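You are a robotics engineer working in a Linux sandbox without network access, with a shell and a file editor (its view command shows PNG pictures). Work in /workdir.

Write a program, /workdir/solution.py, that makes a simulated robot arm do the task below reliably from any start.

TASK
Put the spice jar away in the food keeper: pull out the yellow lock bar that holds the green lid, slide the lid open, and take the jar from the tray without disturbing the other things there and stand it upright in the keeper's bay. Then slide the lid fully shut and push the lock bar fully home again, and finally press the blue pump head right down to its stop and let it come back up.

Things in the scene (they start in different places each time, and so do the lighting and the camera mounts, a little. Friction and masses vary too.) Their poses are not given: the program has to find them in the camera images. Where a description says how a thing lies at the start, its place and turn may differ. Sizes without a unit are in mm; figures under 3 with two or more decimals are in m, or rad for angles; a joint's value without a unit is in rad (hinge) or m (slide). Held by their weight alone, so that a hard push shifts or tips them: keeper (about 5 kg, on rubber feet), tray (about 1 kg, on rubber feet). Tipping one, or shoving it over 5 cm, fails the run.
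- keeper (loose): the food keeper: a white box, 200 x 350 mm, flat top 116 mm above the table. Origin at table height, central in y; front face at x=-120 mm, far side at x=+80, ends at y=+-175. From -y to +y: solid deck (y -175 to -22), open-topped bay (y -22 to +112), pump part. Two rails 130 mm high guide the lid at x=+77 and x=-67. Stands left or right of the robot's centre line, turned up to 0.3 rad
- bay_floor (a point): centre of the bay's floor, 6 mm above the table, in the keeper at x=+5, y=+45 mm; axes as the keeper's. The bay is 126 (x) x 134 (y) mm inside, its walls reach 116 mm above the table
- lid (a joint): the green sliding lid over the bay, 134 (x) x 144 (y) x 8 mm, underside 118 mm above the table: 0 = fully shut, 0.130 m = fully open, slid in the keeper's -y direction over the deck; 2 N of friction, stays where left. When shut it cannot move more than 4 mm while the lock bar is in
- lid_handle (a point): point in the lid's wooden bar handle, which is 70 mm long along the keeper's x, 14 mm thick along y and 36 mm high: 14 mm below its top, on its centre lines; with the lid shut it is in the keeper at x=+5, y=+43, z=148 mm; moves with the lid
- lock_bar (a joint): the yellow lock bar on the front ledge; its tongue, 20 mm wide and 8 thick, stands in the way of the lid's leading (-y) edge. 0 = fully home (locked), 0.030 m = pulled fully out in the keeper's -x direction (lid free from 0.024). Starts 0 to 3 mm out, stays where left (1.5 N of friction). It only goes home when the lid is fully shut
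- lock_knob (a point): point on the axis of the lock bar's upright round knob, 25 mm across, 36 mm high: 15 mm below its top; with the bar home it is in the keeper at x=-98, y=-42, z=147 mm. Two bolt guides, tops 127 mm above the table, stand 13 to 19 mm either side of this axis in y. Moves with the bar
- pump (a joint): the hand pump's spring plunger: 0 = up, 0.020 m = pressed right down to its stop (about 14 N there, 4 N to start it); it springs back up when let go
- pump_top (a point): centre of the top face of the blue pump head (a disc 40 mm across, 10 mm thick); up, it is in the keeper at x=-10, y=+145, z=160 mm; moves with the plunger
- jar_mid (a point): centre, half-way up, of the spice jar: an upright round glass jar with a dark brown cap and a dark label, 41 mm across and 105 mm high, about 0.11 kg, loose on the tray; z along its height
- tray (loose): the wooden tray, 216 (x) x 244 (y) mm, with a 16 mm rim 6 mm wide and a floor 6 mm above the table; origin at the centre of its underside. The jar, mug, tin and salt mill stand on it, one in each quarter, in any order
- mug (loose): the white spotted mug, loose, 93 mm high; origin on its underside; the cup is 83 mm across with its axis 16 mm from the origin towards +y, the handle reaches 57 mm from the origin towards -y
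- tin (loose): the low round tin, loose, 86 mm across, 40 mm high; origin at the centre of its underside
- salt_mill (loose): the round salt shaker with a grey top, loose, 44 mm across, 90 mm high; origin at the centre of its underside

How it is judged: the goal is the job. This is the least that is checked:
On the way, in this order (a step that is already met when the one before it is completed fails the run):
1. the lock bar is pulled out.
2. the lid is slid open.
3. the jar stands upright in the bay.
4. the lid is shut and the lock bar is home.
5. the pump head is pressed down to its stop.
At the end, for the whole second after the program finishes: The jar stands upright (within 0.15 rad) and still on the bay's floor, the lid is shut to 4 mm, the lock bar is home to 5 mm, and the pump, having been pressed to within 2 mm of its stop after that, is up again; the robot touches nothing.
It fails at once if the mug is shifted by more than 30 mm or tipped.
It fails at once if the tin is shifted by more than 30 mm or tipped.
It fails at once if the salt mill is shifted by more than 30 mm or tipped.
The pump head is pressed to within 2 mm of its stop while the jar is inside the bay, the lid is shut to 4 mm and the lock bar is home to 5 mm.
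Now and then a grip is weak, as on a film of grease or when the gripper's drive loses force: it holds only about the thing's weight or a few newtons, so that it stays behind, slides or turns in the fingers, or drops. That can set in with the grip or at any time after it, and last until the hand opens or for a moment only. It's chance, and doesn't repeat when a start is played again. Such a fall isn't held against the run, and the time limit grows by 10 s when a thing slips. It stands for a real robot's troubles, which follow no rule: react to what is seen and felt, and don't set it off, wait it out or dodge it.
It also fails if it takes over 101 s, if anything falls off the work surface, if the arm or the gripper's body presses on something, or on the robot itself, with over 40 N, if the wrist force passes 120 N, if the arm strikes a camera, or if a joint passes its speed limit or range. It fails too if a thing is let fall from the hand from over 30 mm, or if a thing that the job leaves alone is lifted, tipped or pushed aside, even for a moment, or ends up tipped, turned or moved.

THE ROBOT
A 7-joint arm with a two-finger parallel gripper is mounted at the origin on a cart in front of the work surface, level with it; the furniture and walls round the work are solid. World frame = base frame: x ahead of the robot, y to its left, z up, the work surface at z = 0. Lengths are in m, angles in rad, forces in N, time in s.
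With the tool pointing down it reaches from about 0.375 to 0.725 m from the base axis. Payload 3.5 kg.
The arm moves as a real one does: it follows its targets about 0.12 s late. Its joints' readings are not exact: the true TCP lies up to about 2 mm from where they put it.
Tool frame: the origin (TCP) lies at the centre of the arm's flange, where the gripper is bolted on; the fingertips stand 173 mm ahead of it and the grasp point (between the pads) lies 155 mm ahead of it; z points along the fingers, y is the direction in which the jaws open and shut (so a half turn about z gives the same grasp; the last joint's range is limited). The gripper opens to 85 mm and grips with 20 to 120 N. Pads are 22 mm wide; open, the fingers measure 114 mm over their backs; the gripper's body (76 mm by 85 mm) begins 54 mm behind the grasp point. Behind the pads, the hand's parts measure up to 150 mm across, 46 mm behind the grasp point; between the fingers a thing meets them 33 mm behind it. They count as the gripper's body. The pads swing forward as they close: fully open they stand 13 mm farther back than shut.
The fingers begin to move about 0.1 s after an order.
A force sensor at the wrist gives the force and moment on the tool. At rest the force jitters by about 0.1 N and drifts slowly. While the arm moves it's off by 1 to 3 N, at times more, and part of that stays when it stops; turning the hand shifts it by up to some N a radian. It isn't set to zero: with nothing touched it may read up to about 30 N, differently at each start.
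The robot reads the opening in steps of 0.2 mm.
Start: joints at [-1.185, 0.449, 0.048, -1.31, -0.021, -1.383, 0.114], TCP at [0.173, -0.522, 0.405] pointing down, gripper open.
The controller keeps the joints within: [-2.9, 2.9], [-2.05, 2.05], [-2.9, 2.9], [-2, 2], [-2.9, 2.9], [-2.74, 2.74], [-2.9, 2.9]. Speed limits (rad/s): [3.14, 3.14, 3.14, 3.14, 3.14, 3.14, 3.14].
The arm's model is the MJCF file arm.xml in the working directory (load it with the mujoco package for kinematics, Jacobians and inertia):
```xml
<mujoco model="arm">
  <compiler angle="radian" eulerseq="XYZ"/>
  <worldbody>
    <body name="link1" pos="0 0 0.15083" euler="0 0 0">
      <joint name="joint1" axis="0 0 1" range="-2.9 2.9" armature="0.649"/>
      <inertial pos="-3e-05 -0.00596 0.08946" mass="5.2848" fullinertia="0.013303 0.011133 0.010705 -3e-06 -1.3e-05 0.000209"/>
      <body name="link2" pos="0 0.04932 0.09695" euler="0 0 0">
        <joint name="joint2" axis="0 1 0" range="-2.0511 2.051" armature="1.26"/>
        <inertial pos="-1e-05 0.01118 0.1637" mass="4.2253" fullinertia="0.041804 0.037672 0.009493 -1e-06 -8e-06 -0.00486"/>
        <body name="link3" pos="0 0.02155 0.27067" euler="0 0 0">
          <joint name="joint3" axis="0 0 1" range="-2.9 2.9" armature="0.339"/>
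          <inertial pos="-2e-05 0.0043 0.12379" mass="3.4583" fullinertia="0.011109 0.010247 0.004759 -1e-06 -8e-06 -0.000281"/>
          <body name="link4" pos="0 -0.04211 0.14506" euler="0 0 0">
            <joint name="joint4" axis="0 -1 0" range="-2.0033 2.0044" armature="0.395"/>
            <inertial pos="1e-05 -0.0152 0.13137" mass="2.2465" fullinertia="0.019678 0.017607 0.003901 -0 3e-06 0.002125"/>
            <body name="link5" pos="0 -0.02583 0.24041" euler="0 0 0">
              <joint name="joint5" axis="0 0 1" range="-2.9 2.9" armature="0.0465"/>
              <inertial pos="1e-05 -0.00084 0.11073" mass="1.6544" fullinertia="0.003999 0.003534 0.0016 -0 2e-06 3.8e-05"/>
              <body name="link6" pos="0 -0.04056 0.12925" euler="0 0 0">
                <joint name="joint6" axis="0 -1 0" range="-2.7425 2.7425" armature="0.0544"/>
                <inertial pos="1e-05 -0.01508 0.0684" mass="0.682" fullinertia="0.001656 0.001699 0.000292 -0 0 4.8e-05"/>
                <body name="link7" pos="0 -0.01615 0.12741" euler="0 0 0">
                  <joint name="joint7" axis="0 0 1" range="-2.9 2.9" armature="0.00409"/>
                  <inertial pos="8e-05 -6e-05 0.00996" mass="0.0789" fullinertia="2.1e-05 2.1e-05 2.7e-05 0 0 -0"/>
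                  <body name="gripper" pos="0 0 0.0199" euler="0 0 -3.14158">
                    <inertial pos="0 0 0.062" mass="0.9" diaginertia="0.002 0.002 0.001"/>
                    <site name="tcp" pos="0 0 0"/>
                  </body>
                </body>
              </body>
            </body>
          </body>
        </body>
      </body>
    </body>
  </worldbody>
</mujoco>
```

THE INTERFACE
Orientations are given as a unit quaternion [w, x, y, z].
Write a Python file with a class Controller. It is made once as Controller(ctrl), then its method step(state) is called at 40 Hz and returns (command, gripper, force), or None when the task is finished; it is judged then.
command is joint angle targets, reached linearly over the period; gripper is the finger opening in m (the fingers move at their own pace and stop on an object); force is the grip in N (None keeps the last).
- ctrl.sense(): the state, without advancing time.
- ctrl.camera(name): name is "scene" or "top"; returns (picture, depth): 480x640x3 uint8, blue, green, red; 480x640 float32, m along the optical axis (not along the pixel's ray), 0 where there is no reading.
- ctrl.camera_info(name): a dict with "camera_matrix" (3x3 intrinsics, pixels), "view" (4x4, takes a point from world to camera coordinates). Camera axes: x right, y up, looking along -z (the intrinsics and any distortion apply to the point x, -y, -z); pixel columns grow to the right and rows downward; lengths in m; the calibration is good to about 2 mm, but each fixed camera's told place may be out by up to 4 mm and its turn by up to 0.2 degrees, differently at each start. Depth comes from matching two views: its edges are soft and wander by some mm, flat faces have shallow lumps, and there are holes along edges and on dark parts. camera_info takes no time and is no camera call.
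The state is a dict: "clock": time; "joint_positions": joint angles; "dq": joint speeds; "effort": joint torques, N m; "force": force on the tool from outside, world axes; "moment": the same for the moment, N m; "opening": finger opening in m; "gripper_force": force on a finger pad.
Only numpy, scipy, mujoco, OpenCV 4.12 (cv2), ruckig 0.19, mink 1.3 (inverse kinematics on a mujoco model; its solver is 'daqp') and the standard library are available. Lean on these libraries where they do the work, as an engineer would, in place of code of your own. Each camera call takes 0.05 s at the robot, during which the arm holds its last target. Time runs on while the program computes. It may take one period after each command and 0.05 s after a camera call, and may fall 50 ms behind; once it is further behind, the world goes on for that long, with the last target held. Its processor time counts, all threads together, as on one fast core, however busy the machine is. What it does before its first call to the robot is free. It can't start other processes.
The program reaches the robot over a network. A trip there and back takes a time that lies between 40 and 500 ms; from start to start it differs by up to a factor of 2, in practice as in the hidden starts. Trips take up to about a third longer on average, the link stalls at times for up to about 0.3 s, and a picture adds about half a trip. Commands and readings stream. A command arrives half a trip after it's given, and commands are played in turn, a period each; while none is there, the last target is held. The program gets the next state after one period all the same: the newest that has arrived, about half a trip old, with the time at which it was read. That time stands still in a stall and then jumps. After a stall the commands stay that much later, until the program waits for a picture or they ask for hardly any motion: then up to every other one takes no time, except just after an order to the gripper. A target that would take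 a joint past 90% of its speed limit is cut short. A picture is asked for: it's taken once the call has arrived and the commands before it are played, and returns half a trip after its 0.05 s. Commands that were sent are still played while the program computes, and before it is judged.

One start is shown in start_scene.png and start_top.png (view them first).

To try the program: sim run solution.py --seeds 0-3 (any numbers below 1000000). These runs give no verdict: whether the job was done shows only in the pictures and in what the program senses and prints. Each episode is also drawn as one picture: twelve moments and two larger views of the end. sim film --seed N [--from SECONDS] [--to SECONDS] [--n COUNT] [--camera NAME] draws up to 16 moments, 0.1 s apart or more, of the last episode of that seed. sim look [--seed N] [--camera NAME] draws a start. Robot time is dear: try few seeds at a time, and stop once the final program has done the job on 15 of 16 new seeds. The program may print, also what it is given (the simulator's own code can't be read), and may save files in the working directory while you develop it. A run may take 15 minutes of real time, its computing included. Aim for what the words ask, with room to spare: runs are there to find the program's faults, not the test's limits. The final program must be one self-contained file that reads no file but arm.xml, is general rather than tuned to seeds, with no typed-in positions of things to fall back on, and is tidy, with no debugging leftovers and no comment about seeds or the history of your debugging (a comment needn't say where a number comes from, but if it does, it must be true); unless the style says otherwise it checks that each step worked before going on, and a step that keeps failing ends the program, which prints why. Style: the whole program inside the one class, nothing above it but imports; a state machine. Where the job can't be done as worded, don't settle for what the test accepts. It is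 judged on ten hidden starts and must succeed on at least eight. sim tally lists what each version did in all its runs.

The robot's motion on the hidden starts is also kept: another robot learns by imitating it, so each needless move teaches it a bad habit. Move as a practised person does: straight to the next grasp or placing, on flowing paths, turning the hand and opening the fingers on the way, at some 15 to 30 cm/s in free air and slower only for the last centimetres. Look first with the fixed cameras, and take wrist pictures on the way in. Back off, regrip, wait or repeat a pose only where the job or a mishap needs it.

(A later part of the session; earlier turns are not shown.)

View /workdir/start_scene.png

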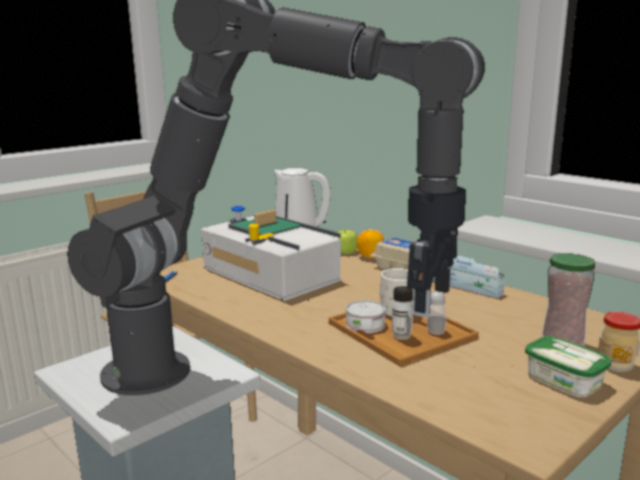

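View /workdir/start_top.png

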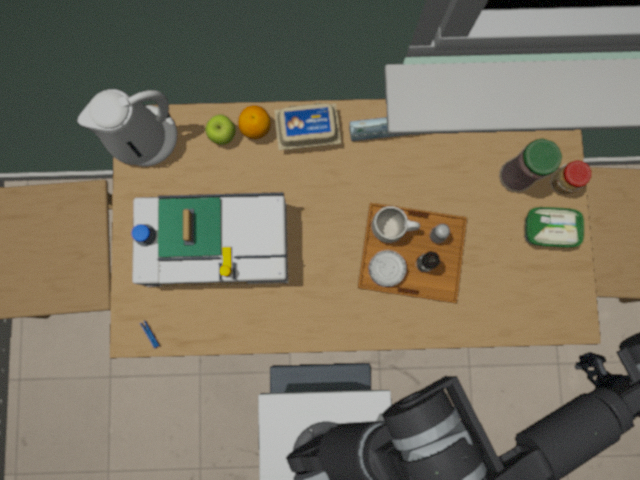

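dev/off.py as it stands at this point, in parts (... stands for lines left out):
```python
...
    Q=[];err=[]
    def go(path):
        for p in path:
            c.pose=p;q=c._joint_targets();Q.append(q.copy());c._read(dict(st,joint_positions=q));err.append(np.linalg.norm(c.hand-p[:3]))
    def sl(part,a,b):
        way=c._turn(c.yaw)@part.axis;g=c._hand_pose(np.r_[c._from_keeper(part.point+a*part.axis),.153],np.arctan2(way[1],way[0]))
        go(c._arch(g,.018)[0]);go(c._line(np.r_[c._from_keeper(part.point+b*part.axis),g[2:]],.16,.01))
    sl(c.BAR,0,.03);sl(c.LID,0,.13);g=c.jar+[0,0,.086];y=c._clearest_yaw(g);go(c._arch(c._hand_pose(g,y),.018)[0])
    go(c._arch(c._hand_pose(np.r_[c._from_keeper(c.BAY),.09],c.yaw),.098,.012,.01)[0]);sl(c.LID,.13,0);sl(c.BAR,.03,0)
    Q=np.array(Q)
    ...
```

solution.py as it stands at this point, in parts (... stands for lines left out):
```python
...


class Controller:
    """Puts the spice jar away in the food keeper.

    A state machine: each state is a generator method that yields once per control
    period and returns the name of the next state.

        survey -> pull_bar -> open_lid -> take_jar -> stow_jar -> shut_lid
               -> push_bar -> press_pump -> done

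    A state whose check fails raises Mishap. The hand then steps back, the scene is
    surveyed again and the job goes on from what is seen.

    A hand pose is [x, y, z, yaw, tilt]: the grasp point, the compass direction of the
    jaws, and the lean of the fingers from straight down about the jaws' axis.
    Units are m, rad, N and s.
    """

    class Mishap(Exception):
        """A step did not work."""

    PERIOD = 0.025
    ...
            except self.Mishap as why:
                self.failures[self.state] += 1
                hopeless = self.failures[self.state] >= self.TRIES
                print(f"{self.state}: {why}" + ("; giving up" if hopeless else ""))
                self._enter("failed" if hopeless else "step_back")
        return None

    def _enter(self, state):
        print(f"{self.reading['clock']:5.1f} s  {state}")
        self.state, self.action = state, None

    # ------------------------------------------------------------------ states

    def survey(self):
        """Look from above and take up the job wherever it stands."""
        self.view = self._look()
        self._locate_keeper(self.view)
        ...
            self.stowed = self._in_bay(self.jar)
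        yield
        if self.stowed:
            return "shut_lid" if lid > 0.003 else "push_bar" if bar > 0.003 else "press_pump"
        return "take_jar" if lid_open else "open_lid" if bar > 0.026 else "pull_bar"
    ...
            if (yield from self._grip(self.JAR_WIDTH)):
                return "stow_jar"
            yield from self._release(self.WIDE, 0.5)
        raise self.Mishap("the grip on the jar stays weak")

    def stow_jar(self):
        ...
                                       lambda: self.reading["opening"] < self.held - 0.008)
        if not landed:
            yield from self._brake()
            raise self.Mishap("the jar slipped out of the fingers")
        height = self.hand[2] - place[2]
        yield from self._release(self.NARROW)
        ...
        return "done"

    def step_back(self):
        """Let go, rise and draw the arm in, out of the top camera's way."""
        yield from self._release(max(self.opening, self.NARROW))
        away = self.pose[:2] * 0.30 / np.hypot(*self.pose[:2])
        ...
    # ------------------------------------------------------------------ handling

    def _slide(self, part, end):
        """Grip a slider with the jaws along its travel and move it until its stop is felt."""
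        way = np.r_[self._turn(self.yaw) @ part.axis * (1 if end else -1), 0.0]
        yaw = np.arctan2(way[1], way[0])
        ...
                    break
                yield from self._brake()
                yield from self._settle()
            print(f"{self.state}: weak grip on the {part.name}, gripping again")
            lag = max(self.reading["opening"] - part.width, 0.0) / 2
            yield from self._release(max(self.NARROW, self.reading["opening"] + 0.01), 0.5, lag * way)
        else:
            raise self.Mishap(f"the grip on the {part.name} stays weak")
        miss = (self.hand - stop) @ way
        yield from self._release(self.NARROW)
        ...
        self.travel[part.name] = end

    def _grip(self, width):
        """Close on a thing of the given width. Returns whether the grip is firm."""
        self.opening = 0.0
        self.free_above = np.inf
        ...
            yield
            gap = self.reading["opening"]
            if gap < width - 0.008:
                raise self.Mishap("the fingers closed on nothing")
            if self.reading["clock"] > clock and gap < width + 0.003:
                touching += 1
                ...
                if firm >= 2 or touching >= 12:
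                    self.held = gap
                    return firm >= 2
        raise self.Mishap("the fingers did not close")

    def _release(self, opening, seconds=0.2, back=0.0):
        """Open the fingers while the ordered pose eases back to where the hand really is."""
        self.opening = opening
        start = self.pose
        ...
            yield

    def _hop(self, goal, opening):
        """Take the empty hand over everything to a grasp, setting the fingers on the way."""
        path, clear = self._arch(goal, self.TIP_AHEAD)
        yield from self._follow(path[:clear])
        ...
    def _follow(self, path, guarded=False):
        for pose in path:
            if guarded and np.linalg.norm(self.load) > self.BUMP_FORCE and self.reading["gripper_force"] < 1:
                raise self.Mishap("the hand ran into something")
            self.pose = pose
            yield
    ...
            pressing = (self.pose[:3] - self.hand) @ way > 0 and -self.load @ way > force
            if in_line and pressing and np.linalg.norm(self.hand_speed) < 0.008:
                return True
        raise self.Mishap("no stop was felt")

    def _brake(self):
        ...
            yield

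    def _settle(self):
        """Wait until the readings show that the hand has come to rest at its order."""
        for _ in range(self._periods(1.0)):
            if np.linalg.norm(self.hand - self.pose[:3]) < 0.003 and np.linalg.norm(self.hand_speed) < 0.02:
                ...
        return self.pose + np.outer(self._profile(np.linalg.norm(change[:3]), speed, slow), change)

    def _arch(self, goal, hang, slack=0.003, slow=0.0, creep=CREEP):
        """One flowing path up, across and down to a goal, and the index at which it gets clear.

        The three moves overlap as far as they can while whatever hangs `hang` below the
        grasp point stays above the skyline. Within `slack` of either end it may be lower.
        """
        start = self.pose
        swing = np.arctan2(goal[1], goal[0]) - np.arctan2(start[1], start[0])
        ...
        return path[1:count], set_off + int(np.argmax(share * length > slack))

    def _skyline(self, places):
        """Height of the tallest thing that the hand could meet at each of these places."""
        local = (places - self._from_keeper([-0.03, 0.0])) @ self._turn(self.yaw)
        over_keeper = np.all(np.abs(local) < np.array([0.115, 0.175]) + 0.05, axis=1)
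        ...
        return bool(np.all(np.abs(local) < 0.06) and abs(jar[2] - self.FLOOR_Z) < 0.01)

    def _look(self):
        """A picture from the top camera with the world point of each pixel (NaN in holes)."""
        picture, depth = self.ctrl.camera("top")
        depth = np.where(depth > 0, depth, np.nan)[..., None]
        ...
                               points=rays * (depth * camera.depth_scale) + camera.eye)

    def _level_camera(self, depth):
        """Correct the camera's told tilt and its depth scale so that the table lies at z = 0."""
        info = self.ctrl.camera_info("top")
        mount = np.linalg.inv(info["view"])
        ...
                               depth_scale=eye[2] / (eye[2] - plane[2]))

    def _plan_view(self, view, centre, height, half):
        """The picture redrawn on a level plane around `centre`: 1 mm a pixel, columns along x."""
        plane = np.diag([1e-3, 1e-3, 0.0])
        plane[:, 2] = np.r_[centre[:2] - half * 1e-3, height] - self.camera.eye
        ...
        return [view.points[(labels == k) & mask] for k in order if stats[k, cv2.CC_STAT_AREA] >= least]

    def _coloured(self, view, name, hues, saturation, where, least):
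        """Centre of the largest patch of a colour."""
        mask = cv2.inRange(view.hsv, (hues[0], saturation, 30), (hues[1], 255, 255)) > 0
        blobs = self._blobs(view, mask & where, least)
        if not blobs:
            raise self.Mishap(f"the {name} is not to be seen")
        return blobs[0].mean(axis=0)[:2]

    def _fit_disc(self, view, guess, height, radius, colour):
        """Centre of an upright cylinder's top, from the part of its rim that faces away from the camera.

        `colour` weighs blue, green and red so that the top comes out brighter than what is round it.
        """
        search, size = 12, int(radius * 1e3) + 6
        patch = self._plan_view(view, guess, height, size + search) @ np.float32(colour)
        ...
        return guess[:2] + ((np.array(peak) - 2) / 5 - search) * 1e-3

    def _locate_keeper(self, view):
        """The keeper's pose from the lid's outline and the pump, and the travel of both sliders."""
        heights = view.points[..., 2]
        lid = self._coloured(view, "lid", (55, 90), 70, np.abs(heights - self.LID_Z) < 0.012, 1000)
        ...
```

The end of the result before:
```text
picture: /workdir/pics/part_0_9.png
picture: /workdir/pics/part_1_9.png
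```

View /workdir/pics/part_0_9.png

View /workdir/pics/part_1_9.png

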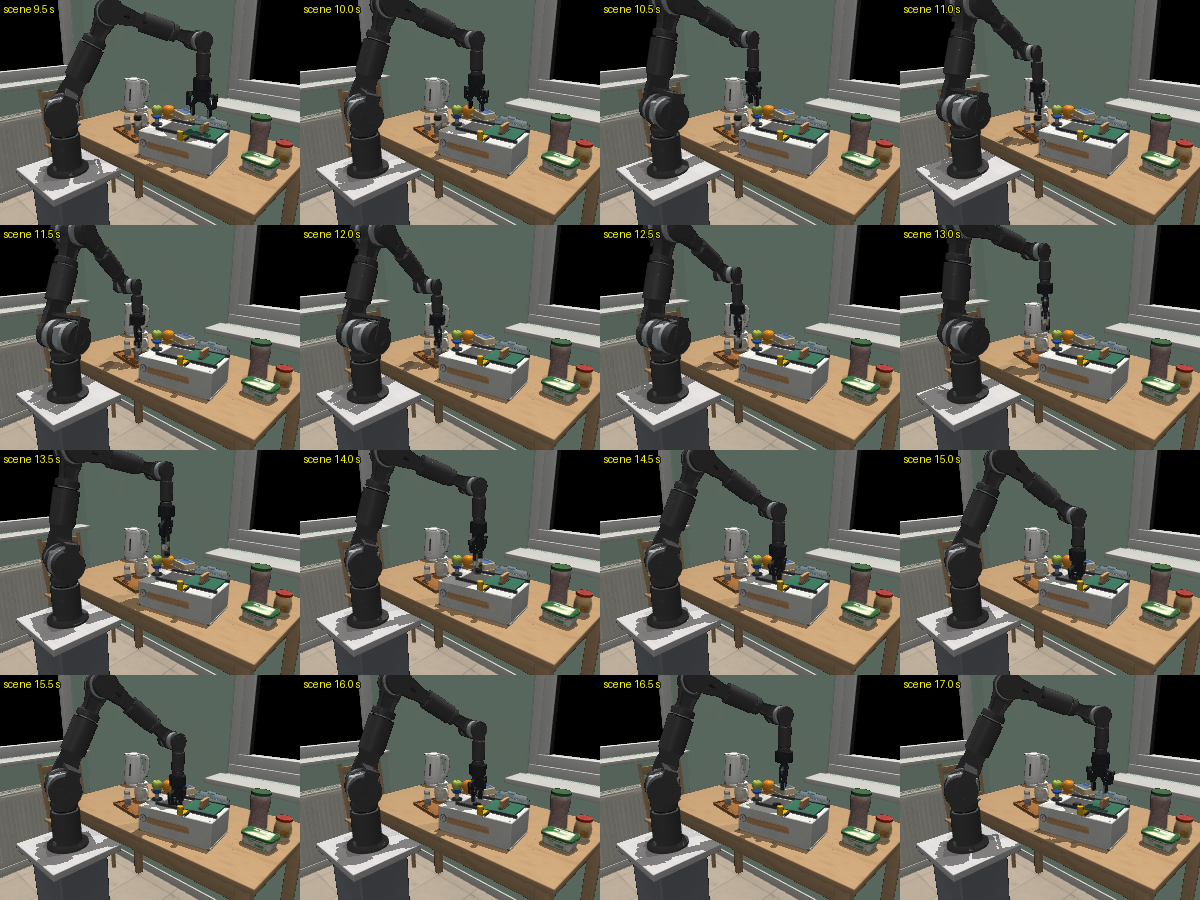

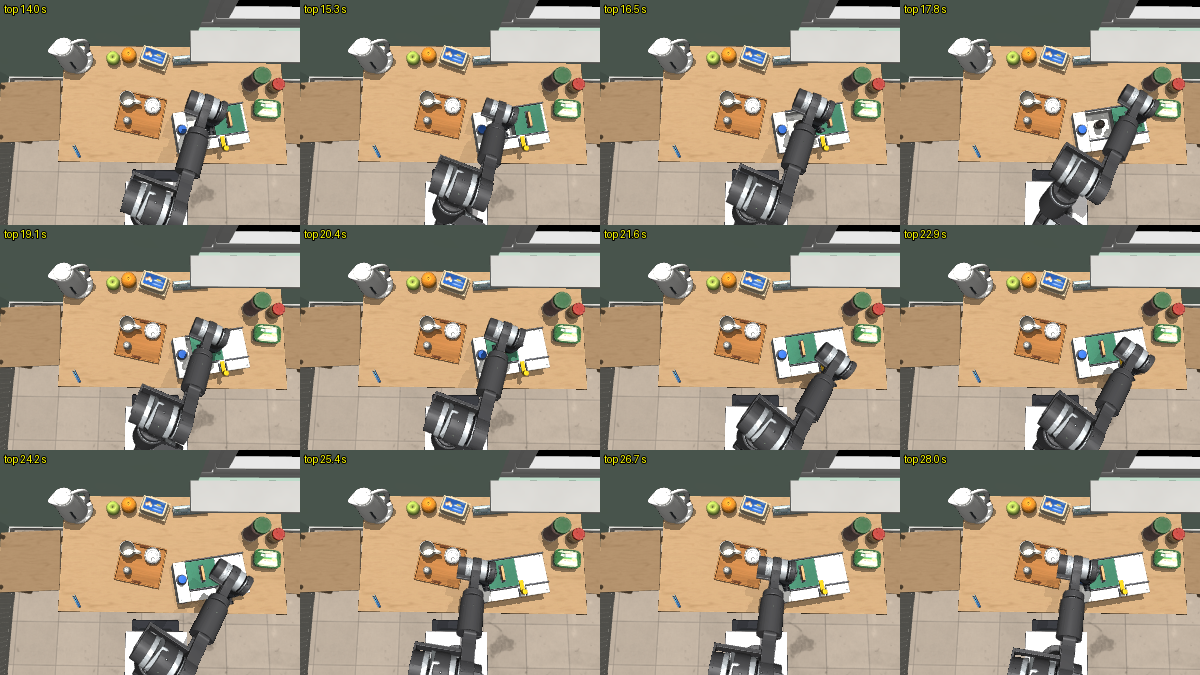

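```bash
cd /workdir; cat > solution.py <<'E'
from collections import Counter
from itertools import product
from types import SimpleNamespace

import cv2
import mink
import mujoco
import numpy as np
import ruckig
from scipy.optimize import least_squares
from scipy.spatial.transform import Rotation


class Controller:
    """Puts the spice jar away in the food keeper.

    A state machine: each state is a generator method that yields once per control
    period and returns the name of the next state.

        survey -> pull_bar -> open_lid -> take_jar -> stow_jar -> shut_lid
               -> push_bar -> press_pump -> done

    A state whose check fails raises Mishap. That leads to step_back and a new survey,
    which takes up the job from what is seen, by way of stand_jar_up if the jar has
    toppled. A state that keeps failing ends the program.

    A hand pose is [x, y, z, yaw, tilt]: the grasp point, the compass direction of the
    jaws, and the fingers' turn about the jaws' axis from straight down.
    Units are m, rad, N and s.
    """

    class Mishap(Exception):
        """A step did not work."""

    PERIOD = 0.025
    TRIES = 4
    DOWN = np.array([0.0, 0.0, -1.0])

    # Hand
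    GRASP_AHEAD = 0.155         # from the flange to the grasp point
    TIP_AHEAD = 0.018           # from the grasp point to the fingertips
    GRIP_FORCE = 30.0
    NARROW, WIDE = 0.055, 0.068
    WRIST_RANGE = 2.5

    # Motion
    SPEED, LIFT_SPEED, SLIDE_SPEED, LANDING_SPEED, CREEP = 0.28, 0.22, 0.16, 0.05, 0.025
    ACCEL, JERK = 0.9, 6.0
    YAW_RADIUS, TILT_RADIUS = 0.13, 0.3     # turns are timed like moves along these radii
    INNER_REACH, OUTER_REACH = 0.39, 0.76
    LOOKOUT_RADIUS, LOOKOUT_Z = 0.30, 0.30  # hand drawn in so that the top camera sees the table

    # Touch
    STIFFNESS = np.array([2500.0, 2500.0, 8000.0])      # of the arm at the hand, roughly
    STOP_FORCE, LANDING_FORCE, PUMP_FORCE, BUMP_FORCE = 7.0, 4.0, 19.0, 60.0
    SIDE_WINDOW, HEIGHT_WINDOW = 0.011, 0.005           # how far off a stop may be felt

    # Keeper, in its own frame. A slider's point is its grip with the joint at zero.
    BAR = SimpleNamespace(name="lock bar", point=np.array([-0.098, -0.042]),
                          axis=np.array([-1.0, 0.0]), stroke=0.030, width=0.025)
    LID = SimpleNamespace(name="lid", point=np.array([0.005, 0.043]),
                          axis=np.array([0.0, -1.0]), stroke=0.130, width=0.014)
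    BAY = np.array([0.005, 0.045])
    PUMP = np.array([-0.010, 0.145])
    SHELF = np.array([0.005, -0.128])       # free part of the open lid, behind its handle
    FLOOR_Z, LID_Z, SLIDER_GRIP_Z, PUMP_Z, KEEPER_TOP = 0.006, 0.126, 0.153, 0.160, 0.162
    PUMP_STROKE = 0.020

    # Jar
    JAR_HEIGHT, JAR_WIDTH, CAP_RADIUS = 0.105, 0.041, 0.019
    JAR_HANG = 0.086            # from the grasp point to the jar's foot

    def __init__(self, ctrl):
        self.ctrl = ctrl
        cv2.setNumThreads(1)
        model = mujoco.MjModel.from_xml_path("arm.xml")
        self.arm = mink.Configuration(model)
        self.sensed_arm = mink.Configuration(model)
        self.trial_arm = mink.Configuration(model)
        self.reach_task = mink.FrameTask("tcp", "site", 1.0, 0.5, lm_damping=1e-4)
        self.elbow_task = mink.PostureTask(model, [0, 0, 0.02, 0, 0, 0, 0])
        self.limits = [mink.ConfigurationLimit(model, min_distance_from_limits=0.02),
                       mink.VelocityLimit(model, {f"joint{i}": 2.6 for i in range(1, 8)})]
        rows, cols = np.mgrid[:480, :640]
        self.pixels = np.dstack([cols, rows, np.ones_like(rows)]).astype(np.float32)

        self.state, self.action = "survey", None
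        self.failures = Counter()
        self.reading = None
        self.pose = self.last_pose = None       # ordered hand pose, now and a period ago
        self.opening = self.NARROW
        self.mid_yaw = None                     # yaw straight ahead with the last joint at zero
        self.hand = self.hand_speed = None      # measured grasp point and its velocity
        self.zero = self.load = None            # wrist force when free, and the force beyond it
        self.free_above = -np.inf               # above this height the hand touches nothing
        self.held = None                        # finger opening when the grip was made

        self.camera = self.view = self.first_view = None
        self.origin = self.yaw = None           # keeper, as seen
        self.offset = np.zeros(2)               # where things are felt minus where they are seen
        self.travel = {}                        # slider name -> joint value
        self.jar = None                         # foot of the jar where it stands, as seen
        self.fallen = None                      # the jar where it lies, as seen
        self.stowed = False

    def step(self, state):
        self._read(state)
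        while self.state not in ("done", "failed"):
            self.action = self.action or getattr(self, self.state)()
            before = self.pose
            try:
                if np.linalg.norm(self.load) > self.BUMP_FORCE and self.state != "step_back":
                    raise self.Mishap("the hand ran into something")
                next(self.action)
                self.last_pose = before
                self._reach(self.arm, self.pose)
                return self.arm.q, self.opening, self.GRIP_FORCE
            except StopIteration as end:
                self._enter(end.value)
            except self.Mishap as why:
                self.failures[self.state] += 1
                hopeless = self.failures[self.state] >= self.TRIES
                print(f"{self.state}: {why}" + ("; giving up" if hopeless else ""))
                self._enter("failed" if hopeless else "step_back")
        return None

    def _enter(self, state):
        print(f"{self.reading['clock']:5.1f} s  {state}")
        self.state, self.action = state, None

    # ------------------------------------------------------------------ states

    def survey(self):
        """Look from above and take up the job wherever it stands."""
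        self.view = self._look()
        self.first_view = self.first_view or self.view
        self._locate_keeper(self.view)
        bar, lid = self.travel[self.BAR.name], self.travel[self.LID.name]
        lid_open = lid > self.LID.stroke - 0.008
        if lid_open or not self.stowed:
            self.jar = self._find_standing_jar(self.view)
            self.stowed = self.jar is not None and self._in_bay(self.jar)
        yield
        if self.stowed:
            return "shut_lid" if lid > 0.003 else "push_bar" if bar > 0.003 else "press_pump"
        if self.jar is not None:
            return "take_jar" if lid_open else "open_lid" if bar > 0.026 else "pull_bar"
        for _ in range(8 if lid_open else 0):
            earlier, self.view = self._find_fallen_jar(self.view), self._look()
            self.fallen = self._find_fallen_jar(self.view)
            if earlier and self.fallen and np.linalg.norm(earlier.centre - self.fallen.centre) < 0.002:
                return "stand_jar_up"
            yield
        raise self.Mishap("the jar is not to be seen at rest within reach")

    def pull_bar(self):
        yield from self._slide(self.BAR, self.BAR.stroke)
        return "open_lid"

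    def open_lid(self):
        yield from self._slide(self.LID, self.LID.stroke)
        return "take_jar"

    def take_jar(self):
        grasp = self.jar + [0, 0, self.JAR_HANG]
        grasp[:2] += self.offset
        around = self._obstacles(self.jar, self.jar + [0, 0, self.JAR_HEIGHT], self.jar[2] + 0.04)
        around = around[np.hypot(*(around - grasp)[:, :2].T) < 0.14]

        def merit(yaw):
            room = self._clearance(np.r_[grasp, yaw, 0.0], self.WIDE, around)
            return min(room, 0.03) - 0.003 * abs(np.sin(yaw - self.yaw - np.pi / 4))

        yaw = max(np.linspace(0, np.pi, 36, endpoint=False), key=merit)
        yield from self._hop(self._upright_pose(grasp, yaw), self.WIDE)
        yield from self._grip_jar(self.WIDE)
        return "stow_jar"

    def stow_jar(self):
        place = np.r_[self._from_keeper(self.BAY), self.FLOOR_Z + self.JAR_HANG]
        yield from self._set_down(self._upright_pose(place, self.yaw))
        self.stowed = True
        return "shut_lid"

    def shut_lid(self):
        yield from self._slide(self.LID, 0.0)
        return "push_bar"

    def push_bar(self):
        yield from self._slide(self.BAR, 0.0)
        return "press_pump"

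    def press_pump(self):
        top = self.PUMP_Z + self.TIP_AHEAD
        bottom = top - self.PUMP_STROKE
        goal = np.r_[self._from_keeper(self.PUMP), bottom - 0.003, self.pose[3:]]
        path, clear = self._arch(self.pose, goal, self.TIP_AHEAD, slow=0.028)
        self.free_above = top + 0.006
        yield from self._follow(path[:clear])
        self.opening = 0.0
        yield from self._push(path[clear:], self.DOWN, self.PUMP_FORCE, self.HEIGHT_WINDOW)
        if abs(self.hand[2] - bottom) > self.HEIGHT_WINDOW:
            raise self.Mishap("the pump head stopped short")
        sprung_to = self.hand[2]
        for self.pose in self._line(np.r_[goal[:2], top + 0.045, goal[3:]], 0.08):
            yield
            if self.load[2] > 2.0:
                sprung_to = self.hand[2]
        yield from self._settle()
        if sprung_to < top - self.PUMP_STROKE / 2 and self.load[2] > 2.0:
            raise self.Mishap("the pump head did not come back up")
        return "done"

    def step_back(self):
        """Let go, rise and draw the arm in, out of the top camera's way."""
        yield from self._release(max(self.opening, self.NARROW))
        lookout = self.pose[:2] * self.LOOKOUT_RADIUS / np.hypot(*self.pose[:2])
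        self.free_above = self.LOOKOUT_Z - 0.02
        path, _ = self._arch(self.pose, np.r_[lookout, self.LOOKOUT_Z, self.pose[3], 0.0], self.TIP_AHEAD)
        yield from self._follow(path)
        yield from self._settle()
        return "survey"

    def stand_jar_up(self):
        """Take the toppled jar by its top, swing it upright and stand it on the open lid."""
        grasp, place = self._plan_standing_up()
        yield from self._hop(grasp, self.WIDE)
        yield from self._grip_jar(self.WIDE)
        yield from self._set_down(place, self.WIDE)
        return "step_back"

    # ------------------------------------------------------------------ handling

    def _slide(self, part, end):
        """Grip a slider with the jaws along its travel and move it until its stop is felt."""
        way = np.r_[self._turn(self.yaw) @ part.axis * (1 if end else -1), 0.0]
        start, stop = (np.r_[self._from_keeper(part.point + travel * part.axis), self.SLIDER_GRIP_Z]
                       for travel in (self.travel[part.name], end))
        # Gripping a little ahead lets the closing fingers draw the slider the way it is free to go.
        grasp = self._upright_pose(start + 0.004 * way, np.arctan2(way[1], way[0]))
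        yield from self._hop(grasp, self.NARROW)
        for _ in range(self.TRIES):
            if (yield from self._grip(part.width)):
                goal = np.r_[(stop + 0.004 * way)[:2], self.hand[2] + 0.001, grasp[3:]]
                path = self._line(goal, self.SLIDE_SPEED, slow=0.009)
                if (yield from self._push(path, way, self.STOP_FORCE, self.SIDE_WINDOW, play=0.003)):
                    break
                yield from self._settle()
            print(f"{self.state}: weak grip on the {part.name}, gripping again")
            left_behind = max(self.reading["opening"] - part.width, 0.0) / 2
            yield from self._release(max(self.NARROW, self.reading["opening"]), 0.5, left_behind * way)
        else:
            raise self.Mishap(f"the grip on the {part.name} stays weak")
        miss = (self.hand - stop) @ way
        if abs(miss) > self.SIDE_WINDOW:
            raise self.Mishap(f"the {part.name} stopped {abs(miss) * 1e3:.0f} mm from its end")
        self.offset = self.offset + miss * way[:2]
        self.travel[part.name] = end
        yield from self._release(self.NARROW)

    def _grip_jar(self, opening):
        for _ in range(self.TRIES):
            if (yield from self._grip(self.JAR_WIDTH)):
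                return
            print(f"{self.state}: weak grip on the jar, gripping again")
            yield from self._release(opening)
        raise self.Mishap("the grip on the jar stays weak")

    def _carry_path(self, start, place):
        """The last stretch is slow enough for a jar that has slid down in the fingers."""
        goal = place - [0, 0, 0.001, 0, 0]
        return self._arch(start, goal, self.JAR_HANG + 0.012, slack=0.012, slow=0.035)[0]

    def _set_down(self, place, opening=NARROW):
        """Carry the jar to a hand pose, feel it touch down there and let go."""
        self.jar = None
        path = self._carry_path(self.pose, place)
        self.free_above = place[2] + 0.04
        if not (yield from self._push(path, self.DOWN, self.LANDING_FORCE, self.HEIGHT_WINDOW, play=0.007)):
            raise self.Mishap("the jar slipped out of the fingers")
        self.jar = np.r_[place[:2] - self.offset, place[2] - self.JAR_HANG]
        miss = self.hand[2] - place[2]
        if abs(miss) > self.HEIGHT_WINDOW:
            raise self.Mishap(f"the jar touched down {abs(miss) * 1e3:.0f} mm off the expected height")
        yield from self._release(opening)

    def _grip(self, width):
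        """Close on a thing of the given width. Returns whether the grip is firm."""
        self.free_above = np.inf
        firm = touching = 0
        for _ in range(self._periods(3.0)):
            if self.reading["opening"] > width + 0.008:
                self.opening = 0.0
            clock = self.reading["clock"]
            yield
            gap = self.reading["opening"]
            if self.opening > 0 or self.reading["clock"] == clock or gap > width + 0.003:
                continue
            if gap < width - 0.009:
                raise self.Mishap("the fingers closed on nothing")
            touching += 1
            firm = firm + 1 if self.reading["gripper_force"] > 0.6 * self.GRIP_FORCE else 0
            if firm >= 2 or touching >= 12:
                self.held = gap
                return firm >= 2
        raise self.Mishap("the fingers did not close")

    def _release(self, opening, seconds=0.2, back=0.0):
        """Open the fingers while the ordered pose eases back to where the hand really is."""
        self.opening = opening
        start = self.pose
        change = np.r_[self.hand - back - start[:3], 0.0, 0.0]
        seconds = max(seconds, np.linalg.norm(change) / self.SLIDE_SPEED)
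        for share in np.linspace(0, 1, self._periods(seconds) + 1)[1:]:
            self.pose = start + change * share ** 2 * (3 - 2 * share)
            yield

    def _hop(self, goal, opening):
        """Take the empty hand over everything to a grasp, setting the fingers on the way."""
        path, clear = self._arch(self.pose, goal, self.TIP_AHEAD)
        self.free_above = goal[2] + 0.035
        yield from self._follow(path[:clear])
        self.opening = opening
        yield from self._follow(path[clear:])

    def _follow(self, path):
        for self.pose in path:
            yield

    def _push(self, path, way, force, window, play=np.inf):
        """Follow a path that ends at a stop, and creep on along `way` until the stop is felt.

        While creeping, the order leads the measured hand by little more than it takes to
        build up `force`, which keeps the contact gentle however late the readings are.
        Stops and returns False if the finger opening changes by more than `play`.
        """
        goal = path[-1][:3]
        lead = force / (self.STIFFNESS @ way ** 2)
        for tick in range(len(path) + self._periods(3.0)):
            if tick < len(path):
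                self.pose = path[tick]
            elif (self.hand - goal) @ way > window:
                break
            else:
                lead += 0.004 * self.PERIOD
                if (self.pose[:3] - self.hand) @ way < lead:
                    self.pose = self.pose + np.r_[way * self.CREEP * self.PERIOD, 0.0, 0.0]
            yield
            if self.held and abs(self.reading["opening"] - self.held) > play:
                yield from self._brake()
                return False
            in_line = np.linalg.norm(np.cross(goal - self.hand, way)) < 0.01
            pressing = (self.pose[:3] - self.hand) @ way > 0 and -self.load @ way > force
            if in_line and pressing and np.linalg.norm(self.hand_speed) < 0.008:
                return True
        raise self.Mishap("no stop was felt")

    def _brake(self):
        """Come to rest smoothly, but go no lower."""
        stride = self.pose - self.last_pose
        stride[2] = max(stride[2], 0.0)
        for share in np.linspace(1, 0, self._periods(0.2)):
            self.pose = self.pose + share * stride
            yield

    def _settle(self):
        """Wait until the readings show that the hand has come to rest at its order."""
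        for _ in range(self._periods(1.0)):
            if np.linalg.norm(self.hand - self.pose[:3]) < 0.003 and np.linalg.norm(self.hand_speed) < 0.02:
                return
            yield

    # ------------------------------------------------------------------ paths

    def _periods(self, seconds):
        return int(np.ceil(seconds / self.PERIOD))

    def _profile(self, length, speed, slow=0.0, slow_speed=None):
        """Share of a rest-to-rest move done after each period; its last `slow` m go at `slow_speed`."""
        if length < 1e-4:
            return np.ones(1)
        legs = [(length, slow_speed if slow else speed, 0.0)]
        if slow and length > slow + 0.006:
            legs.insert(0, (length - slow, speed, slow_speed))
        move = ruckig.InputParameter(1)
        move.max_acceleration, move.max_jerk = [self.ACCEL], [self.JERK]
        done, time = [], self.PERIOD
        for position, top_speed, end_speed in legs:
            move.target_position, move.target_velocity, move.max_velocity = [position], [end_speed], [top_speed]
            leg = ruckig.Trajectory(1)
            ruckig.Ruckig(1).calculate(move, leg)
            while time < leg.duration:
                done.append(leg.at_time(time)[0][0])
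                time += self.PERIOD
            time -= leg.duration
            move.current_position, move.current_velocity = [position], [end_speed]
        return np.r_[done, length] / length

    def _line(self, goal, speed, slow=0.0):
        change = goal - self.pose
        return self.pose + np.outer(self._profile(np.linalg.norm(change[:3]), speed, slow, self.CREEP), change)

    def _arch(self, start, goal, hang, slack=0.003, slow=0.0):
        """One flowing path up, across and down to a goal, and the index at which it gets clear.

        The three moves overlap as far as they can while whatever hangs `hang` below the
        grasp point stays above the skyline. Within `slack` of either end it may be lower.
        """
        length = max(np.hypot(*(goal - start)[:2]), abs(goal[4] - start[4]) * self.TILT_RADIUS,
                     abs(self._wrist(goal, goal[3]) - self._wrist(start, start[3])) * self.YAW_RADIUS)
        share = np.r_[0.0, self._profile(length, self.SPEED)]
        across = start + np.outer(share, goal - start)
        radius = np.hypot(*across[:, :2].T)
        bow = max(min(self.INNER_REACH, radius[0], radius[-1]) - radius.min(), 0.0)
        across[:, :2] *= (1 + 4 * share * (1 - share) * bow / radius)[:, None]

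        lowest = self._skyline(across[:, :2]) + hang + 0.008 + 0.04 * np.abs(np.sin(across[:, 4]))
        apex = max(lowest.max() + 0.012, start[2], goal[2])
        lowest[(share * length <= slack) | ((1 - share) * length <= slack)] = -np.inf
        rise, fall = apex - start[2], apex - goal[2]
        up = rise * np.r_[0.0, self._profile(rise, self.LIFT_SPEED)]
        down = fall * np.r_[0.0, self._profile(fall, self.LIFT_SPEED, slow, self.LANDING_SPEED)]
        ticks = np.arange(len(up) + len(share) + len(down))

        def delayed(values, delay):
            return values[np.clip(ticks - delay, 0, len(values) - 1)]

        height = start[2] + delayed(up, 0)
        set_off = next(d for d in ticks if np.all(height >= delayed(lowest, d)))
        sink = next(d for d in ticks[max(len(up) - 4, 0):]
                    if np.all(height - delayed(down, d) >= delayed(lowest, set_off)))
        path = delayed(across, set_off)
        path[:, 2] = height - delayed(down, sink)
        count = max(len(up), set_off + len(share), sink + len(down))
        return path[1:count], set_off + int(np.argmax(share * length > slack))

    def _skyline(self, places):
        """Height of the tallest thing that the hand could meet at each of these places."""
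        local = (places - self._from_keeper([-0.03, 0.0])) @ self._turn(self.yaw)
        over_keeper = np.all(np.abs(local) < [0.165, 0.225], axis=1)
        skyline = np.where(over_keeper, self.KEEPER_TOP, self.FLOOR_Z + self.JAR_HEIGHT)
        if self.jar is not None:
            over_jar = np.hypot(*(places - self.jar[:2]).T) < 0.1
            skyline = np.maximum(skyline, over_jar * (self.jar[2] + self.JAR_HEIGHT))
        return skyline

    def _wrist(self, point, yaw):
        """About what angle the last joint has when the upright hand is at this point and yaw."""
        return np.arctan2(point[1], point[0]) + self.mid_yaw - yaw

    def _yaws(self, point, yaw, step, start):
        """The yaws, multiples of `step` from `yaw`, that the last joint allows; nearest to `start` first."""
        yaws = start + (yaw - start) % step + np.arange(-2 * np.pi, 2 * np.pi, step)
        allowed = [y for y in yaws if abs(self._wrist(point, y)) < self.WRIST_RANGE]
        return sorted(allowed, key=lambda y: abs(y - start) + 0.1 * abs(self._wrist(point, y)))

    def _upright_pose(self, point, yaw):
        return np.r_[point, self._yaws(point, yaw, np.pi, self.pose[3])[0], 0.0]

    def _obstacles(self, foot, top, above):
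        """Seen points higher than `above`, without the robot's own and the jar's."""
        points = self.view.points.reshape(-1, 3)
        points = points[(points[:, 2] > above) & (points[:, 0] > 0.3)]
        points = points[(points[:, 2] < 0.24) | (np.hypot(*points[:, :2].T) > self.LOOKOUT_RADIUS + 0.15)]
        along = np.clip((points - foot) @ (top - foot) / self.JAR_HEIGHT ** 2, 0.0, 1.0)
        others = np.linalg.norm(points - foot - np.outer(along, top - foot), axis=1) > self.JAR_WIDTH / 2 + 0.012
        return points[others] + np.r_[self.offset, 0.0]

    def _clearance(self, pose, opening, points):
        """Distance from the hand and wrist to the points, ignoring a few stray ones."""
        across, along_jaws, ahead = ((points - pose[:3]) @ self._orientation(pose)).T
        behind = [0.01, 0.046, 0.085, 0.12, 0.22, 0.26]
        gaps = np.c_[np.abs(across) - np.interp(-ahead, behind, [0.012, 0.04, 0.04, 0.05, 0.05, 0.08]),
                     np.abs(along_jaws) - np.interp(-ahead, behind, [opening / 2 + 0.015, 0.075, 0.075, 0.05, 0.05, 0.08]),
                     np.maximum(ahead - self.TIP_AHEAD, -ahead - 0.36)]
        return np.partition(np.r_[np.linalg.norm(np.maximum(gaps, 0.0), axis=1), np.ones(4)], 3)[3]

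    def _rehearse(self, joints, path, obstacles):
        """The joints at the end of a path, or None if the arm can't follow it or would hit something."""
        if any(self._clearance(pose, self.WIDE, obstacles) < 0.002 for pose in path[::-8]):
            return None
        self.trial_arm.update(joints)
        for pose in path:
            self._reach(self.trial_arm, pose)
            if np.abs(self.reach_task.compute_error(self.trial_arm)).max() > 0.004:
                return None
        return self.trial_arm.q

    def _plan_standing_up(self):
        """Hand poses to take the toppled jar at and to stand it down at, a quarter turn apart."""
        jar, raised = self.fallen, 0.007
        foot = jar.centre - jar.axis * self.JAR_HEIGHT / 2
        obstacles = self._obstacles(foot, 2 * jar.centre - foot, jar.centre[2] - 0.008)[::2]
        point = foot + jar.axis * self.JAR_HANG + np.r_[self.offset, raised]
        to_foot = np.arctan2(-jar.axis[1], -jar.axis[0])
        shelf = self._from_keeper(self.SHELF)
        for lean, side in product(np.radians([45, 30, 15, 0]), (1, -1)):
            for yaw in self._yaws(point, to_foot - side * np.pi / 2, 2 * np.pi, self.pose[3]):
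                grasp = np.r_[point, yaw, side * lean]
                joints = self._rehearse(self.arm.q, self._arch(self.pose, grasp, self.TIP_AHEAD)[0], obstacles)
                for end_yaw in self._yaws(shelf, yaw, np.pi / 6, yaw) if joints is not None else ():
                    place = np.r_[shelf + self._turn(end_yaw) @ [0.0, side * raised], self.LID_Z + self.JAR_HANG,
                                  end_yaw, side * (lean - np.arccos(jar.axis[2]))]
                    if self._rehearse(joints, self._carry_path(grasp, place), obstacles) is not None:
                        return grasp, place
        raise self.Mishap("the toppled jar lies where the hand can't take it")

    # ------------------------------------------------------------------ arm

    def _read(self, state):
        self.reading = state
        self.sensed_arm.update(state["joint_positions"])
        tool = self.sensed_arm.get_transform_frame_to_world("tcp", "site").as_matrix()
        twist = self.sensed_arm.get_frame_jacobian("tcp", "site") @ state["dq"]
        self.hand = tool[:3, 3] + self.GRASP_AHEAD * tool[:3, 2]
        self.hand_speed = tool[:3, :3] @ twist[:3]
        if self.pose is None:
            self.arm.update(state["joint_positions"])
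            self.elbow_task.set_target(self.arm.q)
            self.pose = self.last_pose = np.r_[self.hand, np.arctan2(tool[1, 1], tool[0, 1]), 0.0]
            self.mid_yaw = self.pose[3] + self.arm.q[6] - np.arctan2(self.hand[1], self.hand[0])
            self.zero = np.array(state["force"])
        self.load = state["force"] - self.zero
        if self.hand[2] > self.free_above:
            self.zero = self.zero + np.clip(0.3 * self.load, -0.5, 0.5)

    @staticmethod
    def _orientation(pose):
        return Rotation.from_euler("ZXY", [pose[3] + np.pi / 2, np.pi, pose[4]]).as_matrix()

    def _reach(self, arm, pose):
        """Move an arm model for one period towards a hand pose."""
        axes = self._orientation(pose)
        flange = pose[:3] - self.GRASP_AHEAD * axes[:, 2]
        self.reach_task.set_target(mink.SE3.from_rotation_and_translation(mink.SO3.from_matrix(axes), flange))
        velocity = mink.solve_ik(arm, [self.reach_task, self.elbow_task], self.PERIOD, "daqp",
                                 damping=1e-5, limits=self.limits)
        arm.integrate_inplace(velocity, self.PERIOD)

    # ------------------------------------------------------------------ sight

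    @staticmethod
    def _turn(angle):
        return np.array([[np.cos(angle), -np.sin(angle)], [np.sin(angle), np.cos(angle)]])

    def _from_keeper(self, point):
        return self.origin + self.offset + self._turn(self.yaw) @ point

    def _to_keeper(self, seen):
        return (seen[..., :2] - self.origin) @ self._turn(self.yaw)

    def _in_bay(self, seen):
        inside = np.all(np.abs(self._to_keeper(seen) - self.BAY) < 0.055, axis=-1)
        return inside & (seen[..., 2] < self.LID_Z - 0.02)

    def _within_reach(self, points):
        return (points[..., 0] > 0.3) & (np.hypot(points[..., 0], points[..., 1]) < self.OUTER_REACH)

    def _look(self):
        """A picture from the top camera with the world point of each pixel (NaN in holes)."""
        picture, depth = self.ctrl.camera("top")
        depth = np.where(depth > 0, depth, np.nan)[..., None]
        self.camera = camera = self.camera or self._level_camera(depth)
        rays = cv2.transform(self.pixels, np.linalg.inv(camera.projection))
        return SimpleNamespace(picture=picture, hsv=cv2.cvtColor(picture, cv2.COLOR_BGR2HSV),
                               points=rays * (depth * camera.depth_scale) + camera.eye)

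    def _level_camera(self, depth):
        """Correct the camera's told tilt and its depth scale so that the table lies at z = 0."""
        info = self.ctrl.camera_info("top")
        mount = np.linalg.inv(info["view"])
        eye, projection = mount[:3, 3], info["camera_matrix"] @ (mount[:3, :3] * [1, -1, -1]).T
        points = (self.pixels[::3, ::3] * depth[::3, ::3]).reshape(-1, 3) @ np.linalg.inv(projection).T + eye
        points = points[(np.abs(points[:, 2]) < 0.02) & (points[:, 0] > 0.3) & (np.hypot(*points[:, :2].T) < 0.9)]
        terms = np.c_[points[:, :2] - eye[:2], np.ones(len(points))]
        table = np.ones(len(points), bool)
        for tolerance in (0.010, 0.006, 0.005, 0.005):
            plane = np.linalg.lstsq(terms[table], points[table, 2], rcond=None)[0]
            table = np.abs(points[:, 2] - terms @ plane) < tolerance
        levelling = Rotation.from_rotvec([-plane[1], plane[0], 0.0]).as_matrix()
        return SimpleNamespace(eye=eye, projection=projection @ levelling.T,
                               depth_scale=eye[2] / (eye[2] - plane[2]))

    def _plan_view(self, view, centre, height, half):
        """The picture redrawn on a level plane around `centre`: 1 mm a pixel, columns along x."""
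        plane = np.diag([1e-3, 1e-3, 0.0])
        plane[:, 2] = np.r_[centre[:2] - half * 1e-3, height] - self.camera.eye
        patch = cv2.warpPerspective(view.picture, self.camera.projection @ plane, (2 * half + 1,) * 2,
                                    flags=cv2.INTER_LINEAR | cv2.WARP_INVERSE_MAP)
        return cv2.GaussianBlur(patch.astype(np.float32), (0, 0), 1.0)

    @staticmethod
    def _patches(mask, least, thinnest=1):
        """Masks of the connected patches of at least `least` pixels, largest first."""
        solid = cv2.morphologyEx(mask.astype(np.uint8), cv2.MORPH_CLOSE, np.ones((3, 3)))
        solid = cv2.morphologyEx(solid, cv2.MORPH_OPEN, np.ones((thinnest, thinnest)))
        _, labels, stats, _ = cv2.connectedComponentsWithStats(solid)
        areas = stats[1:, cv2.CC_STAT_AREA]
        return [(labels == k + 1) & mask for k in np.argsort(-areas) if areas[k] >= least]

    def _coloured(self, view, name, hues, saturation, where, least):
        """Centre of the largest patch of a colour."""
        mask = cv2.inRange(view.hsv, (hues[0], saturation, 30), (hues[1], 255, 255)) > 0
        patches = self._patches(mask & where, least)
        if not patches:
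            raise self.Mishap(f"the {name} is not to be seen")
        return view.points[patches[0]].mean(axis=0)[:2]

    def _fit_disc(self, view, guess, height, radius, colour):
        """Centre of an upright cylinder's top, from the part of its rim that faces away from the camera.

        `colour` weighs blue, green and red so that the top comes out brighter than what is round it.
        """
        search, size = 12, int(radius * 1e3) + 6
        patch = self._plan_view(view, guess, height, size + search) @ np.float32(colour)
        y, x = np.mgrid[-size:size + 1, -size:size + 1]
        inside = radius * 1e3 - np.hypot(x, y)
        away = np.arctan2(*(guess[:2] - self.camera.eye[:2])[::-1])
        rim = inside * np.exp(-inside ** 2 / 4.5) * (np.cos(np.arctan2(y, x) - away) > -0.3)
        match = cv2.matchTemplate(patch, np.float32(rim - rim.mean()), cv2.TM_CCORR)
        peak = cv2.minMaxLoc(cv2.resize(match, None, fx=5, fy=5, interpolation=cv2.INTER_CUBIC))[3]
        return guess[:2] + ((np.array(peak) - 2) / 5 - search) * 1e-3

    def _locate_keeper(self, view):
        """The keeper's pose from the lid's outline and the pump, and the travel of both sliders."""
        heights = view.points[..., 2]
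        lid = self._coloured(view, "lid", (55, 90), 70, np.abs(heights - self.LID_Z) < 0.012, 1000)
        raised = (np.linalg.norm(view.points[..., :2] - lid, axis=2) < 0.29) & (np.abs(heights - 0.155) < 0.02)
        pump = self._coloured(view, "pump", (98, 122), 100, raised, 60)
        knob = self._coloured(view, "lock knob", (20, 38), 180, raised & (heights > 0.145), 20)
        pump = self._fit_disc(view, pump, self.PUMP_Z, 0.020, (1, 0, -1))
        knob = self._fit_disc(view, knob, self.KEEPER_TOP, self.BAR.width / 2, (-1, 0, 1))

        green = self._plan_view(view, lid, self.LID_Z, 120) @ np.float32([0, 1, -1])
        mask = (green > np.median(green[75:166, 75:166]) / 2).astype(np.uint8)
        contours, _ = cv2.findContours(mask, cv2.RETR_EXTERNAL, cv2.CHAIN_APPROX_NONE)
        outline = max(contours, key=cv2.contourArea)[:, 0] - 120.0
        rough_yaw = np.arctan2(*(pump - lid)[::-1]) - np.arctan2(*(self.PUMP - self.LID.point)[::-1])
        box = least_squares(lambda p: (np.abs((outline - p[:2]) @ self._turn(p[2])) - p[3:]).max(axis=1),
                            [0, 0, rough_yaw, 67, 72], loss="cauchy").x
        self.yaw = box[2]
        lid, axes = lid + box[:2] * 1e-3, self._turn(self.yaw)
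        self.origin = axes @ [lid @ axes[:, 0] - self.LID.point[0], pump @ axes[:, 1] - self.PUMP[1]]
        for part, seen in ((self.LID, lid), (self.BAR, knob)):
            self.travel[part.name] = np.clip((self._to_keeper(seen) - part.point) @ part.axis, 0.0, part.stroke)

    def _find_standing_jar(self, view):
        """Foot of the jar if it stands low down or on the keeper's top, found by its dark cap."""
        heights, brightness = view.points[..., 2], view.hsv[..., 2]
        dark = (brightness < 0.55 * np.median(brightness[np.abs(heights) < 0.005])) & self._within_reach(view.points)
        for foot_z in (self.FLOOR_Z, self.LID_Z):
            cap_z = foot_z + self.JAR_HEIGHT
            for patch in self._patches(dark & (np.abs(heights - cap_z + 0.004) < 0.012), 60, 3):
                cap = view.points[patch]
                spread = np.sqrt(np.linalg.eigvalsh(np.cov(cap[:, :2].T)))
                if spread[0] > 0.005 and spread[1] < 0.014:
                    centre = self._fit_disc(view, np.median(cap, axis=0), cap_z, self.CAP_RADIUS, (0, 0, -1))
                    return np.r_[centre, foot_z]
        return None

    def _find_fallen_jar(self, view):
        """Centre and foot-to-cap axis of the toppled jar: a long hump that was not there at first."""
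        heights, before = view.points[..., 2], self.first_view.points.copy()
        first_jar = self._find_standing_jar(self.first_view)
        emptied = (np.hypot(*(before - first_jar).T[:2]).T < 0.035) | self._in_bay(view.points)
        rise = heights - np.where(emptied, self.FLOOR_Z, before[..., 2])
        handle = np.abs(self._to_keeper(view.points) - self.LID.point - self.LID.axis * self.LID.stroke)
        hump = (rise > 0.024) & (rise < 0.07) & ~np.all(handle < [0.042, 0.013], axis=-1)
        for patch in self._patches(hump & self._within_reach(view.points), 300, 5):
            points, brightness = view.points[patch], view.hsv[..., 2][patch]
            centre = points.mean(axis=0)
            spread, axes = np.linalg.eigh(np.cov(points[:, :2].T))
            aside, along = ((points - centre)[:, :2] @ axes).T
            if not (0.023 < np.sqrt(spread[1]) < 0.038 and np.sqrt(spread[0]) < 0.016):
                continue
            ridge = np.abs(aside) < 0.008
            slope, ridge_z = np.polyfit(along[ridge & (np.abs(along) < 0.035)],
                                        points[ridge & (np.abs(along) < 0.035), 2], 1)
            ends = [np.median(brightness[ridge & (np.abs(along - end) < 0.008)]) for end in (-0.038, 0.038)]
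            axis = np.r_[axes[:, 1], slope] * (1 if ends[1] < ends[0] else -1)
            return SimpleNamespace(centre=np.r_[centre[:2], ridge_z - self.JAR_WIDTH / 2],
                                   axis=axis / np.linalg.norm(axis))
        return None
E
cat > dev/faults.py <<'E'
# Development only: the program with a staged accident, to exercise its recovery.
import sys,numpy as np,importlib.util,json
spec=importlib.util.spec_from_file_location('lg','/workdir/dev/logged.py');lg=importlib.util.module_from_spec(spec);spec.loader.exec_module(lg)
MODE=json.load(open('/workdir/dev/mode.json'))
class Controller(lg.Controller):
    staged=False
    def stow_jar(s):
        if s.staged or MODE['m'] not in('behind','lay','high'):
            r=yield from super().stow_jar()
            if MODE.get('verify'): return 'step_back'
            return r
        s.staged=True
        if MODE['m']=='behind':
            s.fake=True
            return (yield from super().stow_jar())
        if MODE['m']=='high':   # regrip near the top, as if the jar had slid down
            yield from s._release(.055,.5)
            yield from s._follow(s._line(s.pose+[0,0,.02,0,0],.1));yield from s._settle()
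            yield from s._grip_jar(.06);print('held',s.held)
            return (yield from super().stow_jar())
        # stand it on free table, then nudge it over
        best=None;P=s._obstacles(s.jar,s.jar+[0,0,.105],.012)[::3]
        for x in np.arange(.42,.66,.01):
            for y in np.arange(-.35,.35,.01):
                if np.hypot(x,y)>.66: continue
                d=np.hypot(P[:,0]-x,P[:,1]-y);d=np.partition(d,3)[3]
                if best is None or d>best[0]: best=(d,x,y)
        a=MODE['dir'];u=np.array([np.cos(a),np.sin(a)]);p=np.array(best[1:])-.06*u;print('spot',best)
        yield from s._set_down(s._upright_pose(np.r_[p,.086],a+np.pi/2))
        yield from s._hop(np.r_[p-.05*u,.105,s.pose[3:]],0.0)
        yield from s._follow(s._line(np.r_[p+.02*u,.105,s.pose[3:]],.06))
        raise s.Mishap('staged: jar toppled')
    fake=False
    def step(s,st):
        r=super().step(st)
        if r and s.fake:
            if s.hand[2]<.135 and s.state=='stow_jar': 
                s.held=st['opening'] if s.pose[2]<.135 else s.held
                return r[0],(.043 if s.pose[2]<.135 else 0.0),r[2]
            s.fake=False
        return r
E
sed -i 's/c._hand_pose/c._upright_pose/g; s/c._arch(/c._arch(c.pose,/g; s/q=c._joint_targets()/c._reach(c.arm,p);q=c.arm.q/; s/y=c._clearest_yaw(g)/y=.7/' dev/off.py; python dev/off.py
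```

```text
0 0.47s [ 0.473 -0.12 ] 0.271 [0.    0.613] [0.568 0.144 0.006] y0.70 T17.3 v [0.64 0.44 0.   0.52 0.04 0.6  2.2 ] q4 -1.92 q7 1.28 err 0.2
1 0.33s [0.58  0.148] -0.293 [0.   2.29] [ 0.529 -0.287  0.006] y0.70 T19.5 v [0.76 0.52 0.   0.84 0.04 0.56 2.2 ] q4 -1.81 q7 2.31 err 0.2
2 0.33s [0.54  0.238] -0.246 [0.    0.713] [ 0.611 -0.288  0.006] y0.70 T20.4 v [0.84 0.52 0.   0.84 0.04 0.56 2.2 ] q4 -1.81 q7 2.46 err 0.2
3 0.35s [ 0.577 -0.149] 0.049 [0.372 1.216] [0.434 0.184 0.006] y0.70 T18.1 v [0.6  0.44 0.   0.72 0.04 0.6  2.2 ] q4 -1.81 q7 1.46 err 0.2
4 0.14s [ 0.472 -0.288] -0.129 [0.515 2.025] [0.553 0.231 0.006] y0.70 T18.6 v [0.56 0.4  0.   0.48 0.04 0.56 2.2 ] q4 -1.77 q7 1.40 err 0.2
5 0.17s [0.547 0.258] -0.255 [0.    1.292] [ 0.535 -0.06   0.006] y0.70 T19.0 v [0.84 0.56 0.   0.88 0.04 0.56 2.2 ] q4 -1.81 q7 2.50 err 0.2
6 0.16s [ 0.513 -0.247] -0.162 [0.621 1.446] [0.553 0.208 0.006] y0.70 T18.4 v [0.56 0.4  0.   0.56 0.   0.56 2.2 ] q4 -1.76 q7 1.48 err 0.2
7 0.16s [0.576 0.255] -0.074 [0.    2.105] [ 0.477 -0.238  0.006] y0.70 T20.3 v [0.8  0.56 0.   0.92 0.04 0.56 2.2 ] q4 -1.80 q7 2.24 err 0.2
8 0.13s [0.603 0.177] 0.173 [0.    3.064] [ 0.422 -0.294  0.006] y0.70 T20.1 v [0.72 0.52 0.   0.88 0.04 0.56 2.2 ] q4 -1.78 q7 1.86 err 0.1
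9 0.15s [ 0.447 -0.257] 0.165 [0.861 0.749] [0.455 0.06  0.006] y0.70 T17.1 v [0.6  0.36 0.   0.56 0.04 0.56 2.2 ] q4 -1.85 q7 1.14 err 0.2
10 0.50s [0.458 0.297] -0.284 [0.    0.533] [ 0.508 -0.337  0.006] y0.70 T21.0 v [1.   0.52 0.   0.76 0.04 0.56 2.2 ] q4 -1.84 q7 1.01 err 0.1
11 0.15s [0.52  0.157] -0.210 [0.    0.434] [ 0.463 -0.243  0.006] y0.70 T19.2 v [0.84 0.48 0.   0.72 0.04 0.56 2.2 ] q4 -1.91 q7 2.28 err 0.2
```

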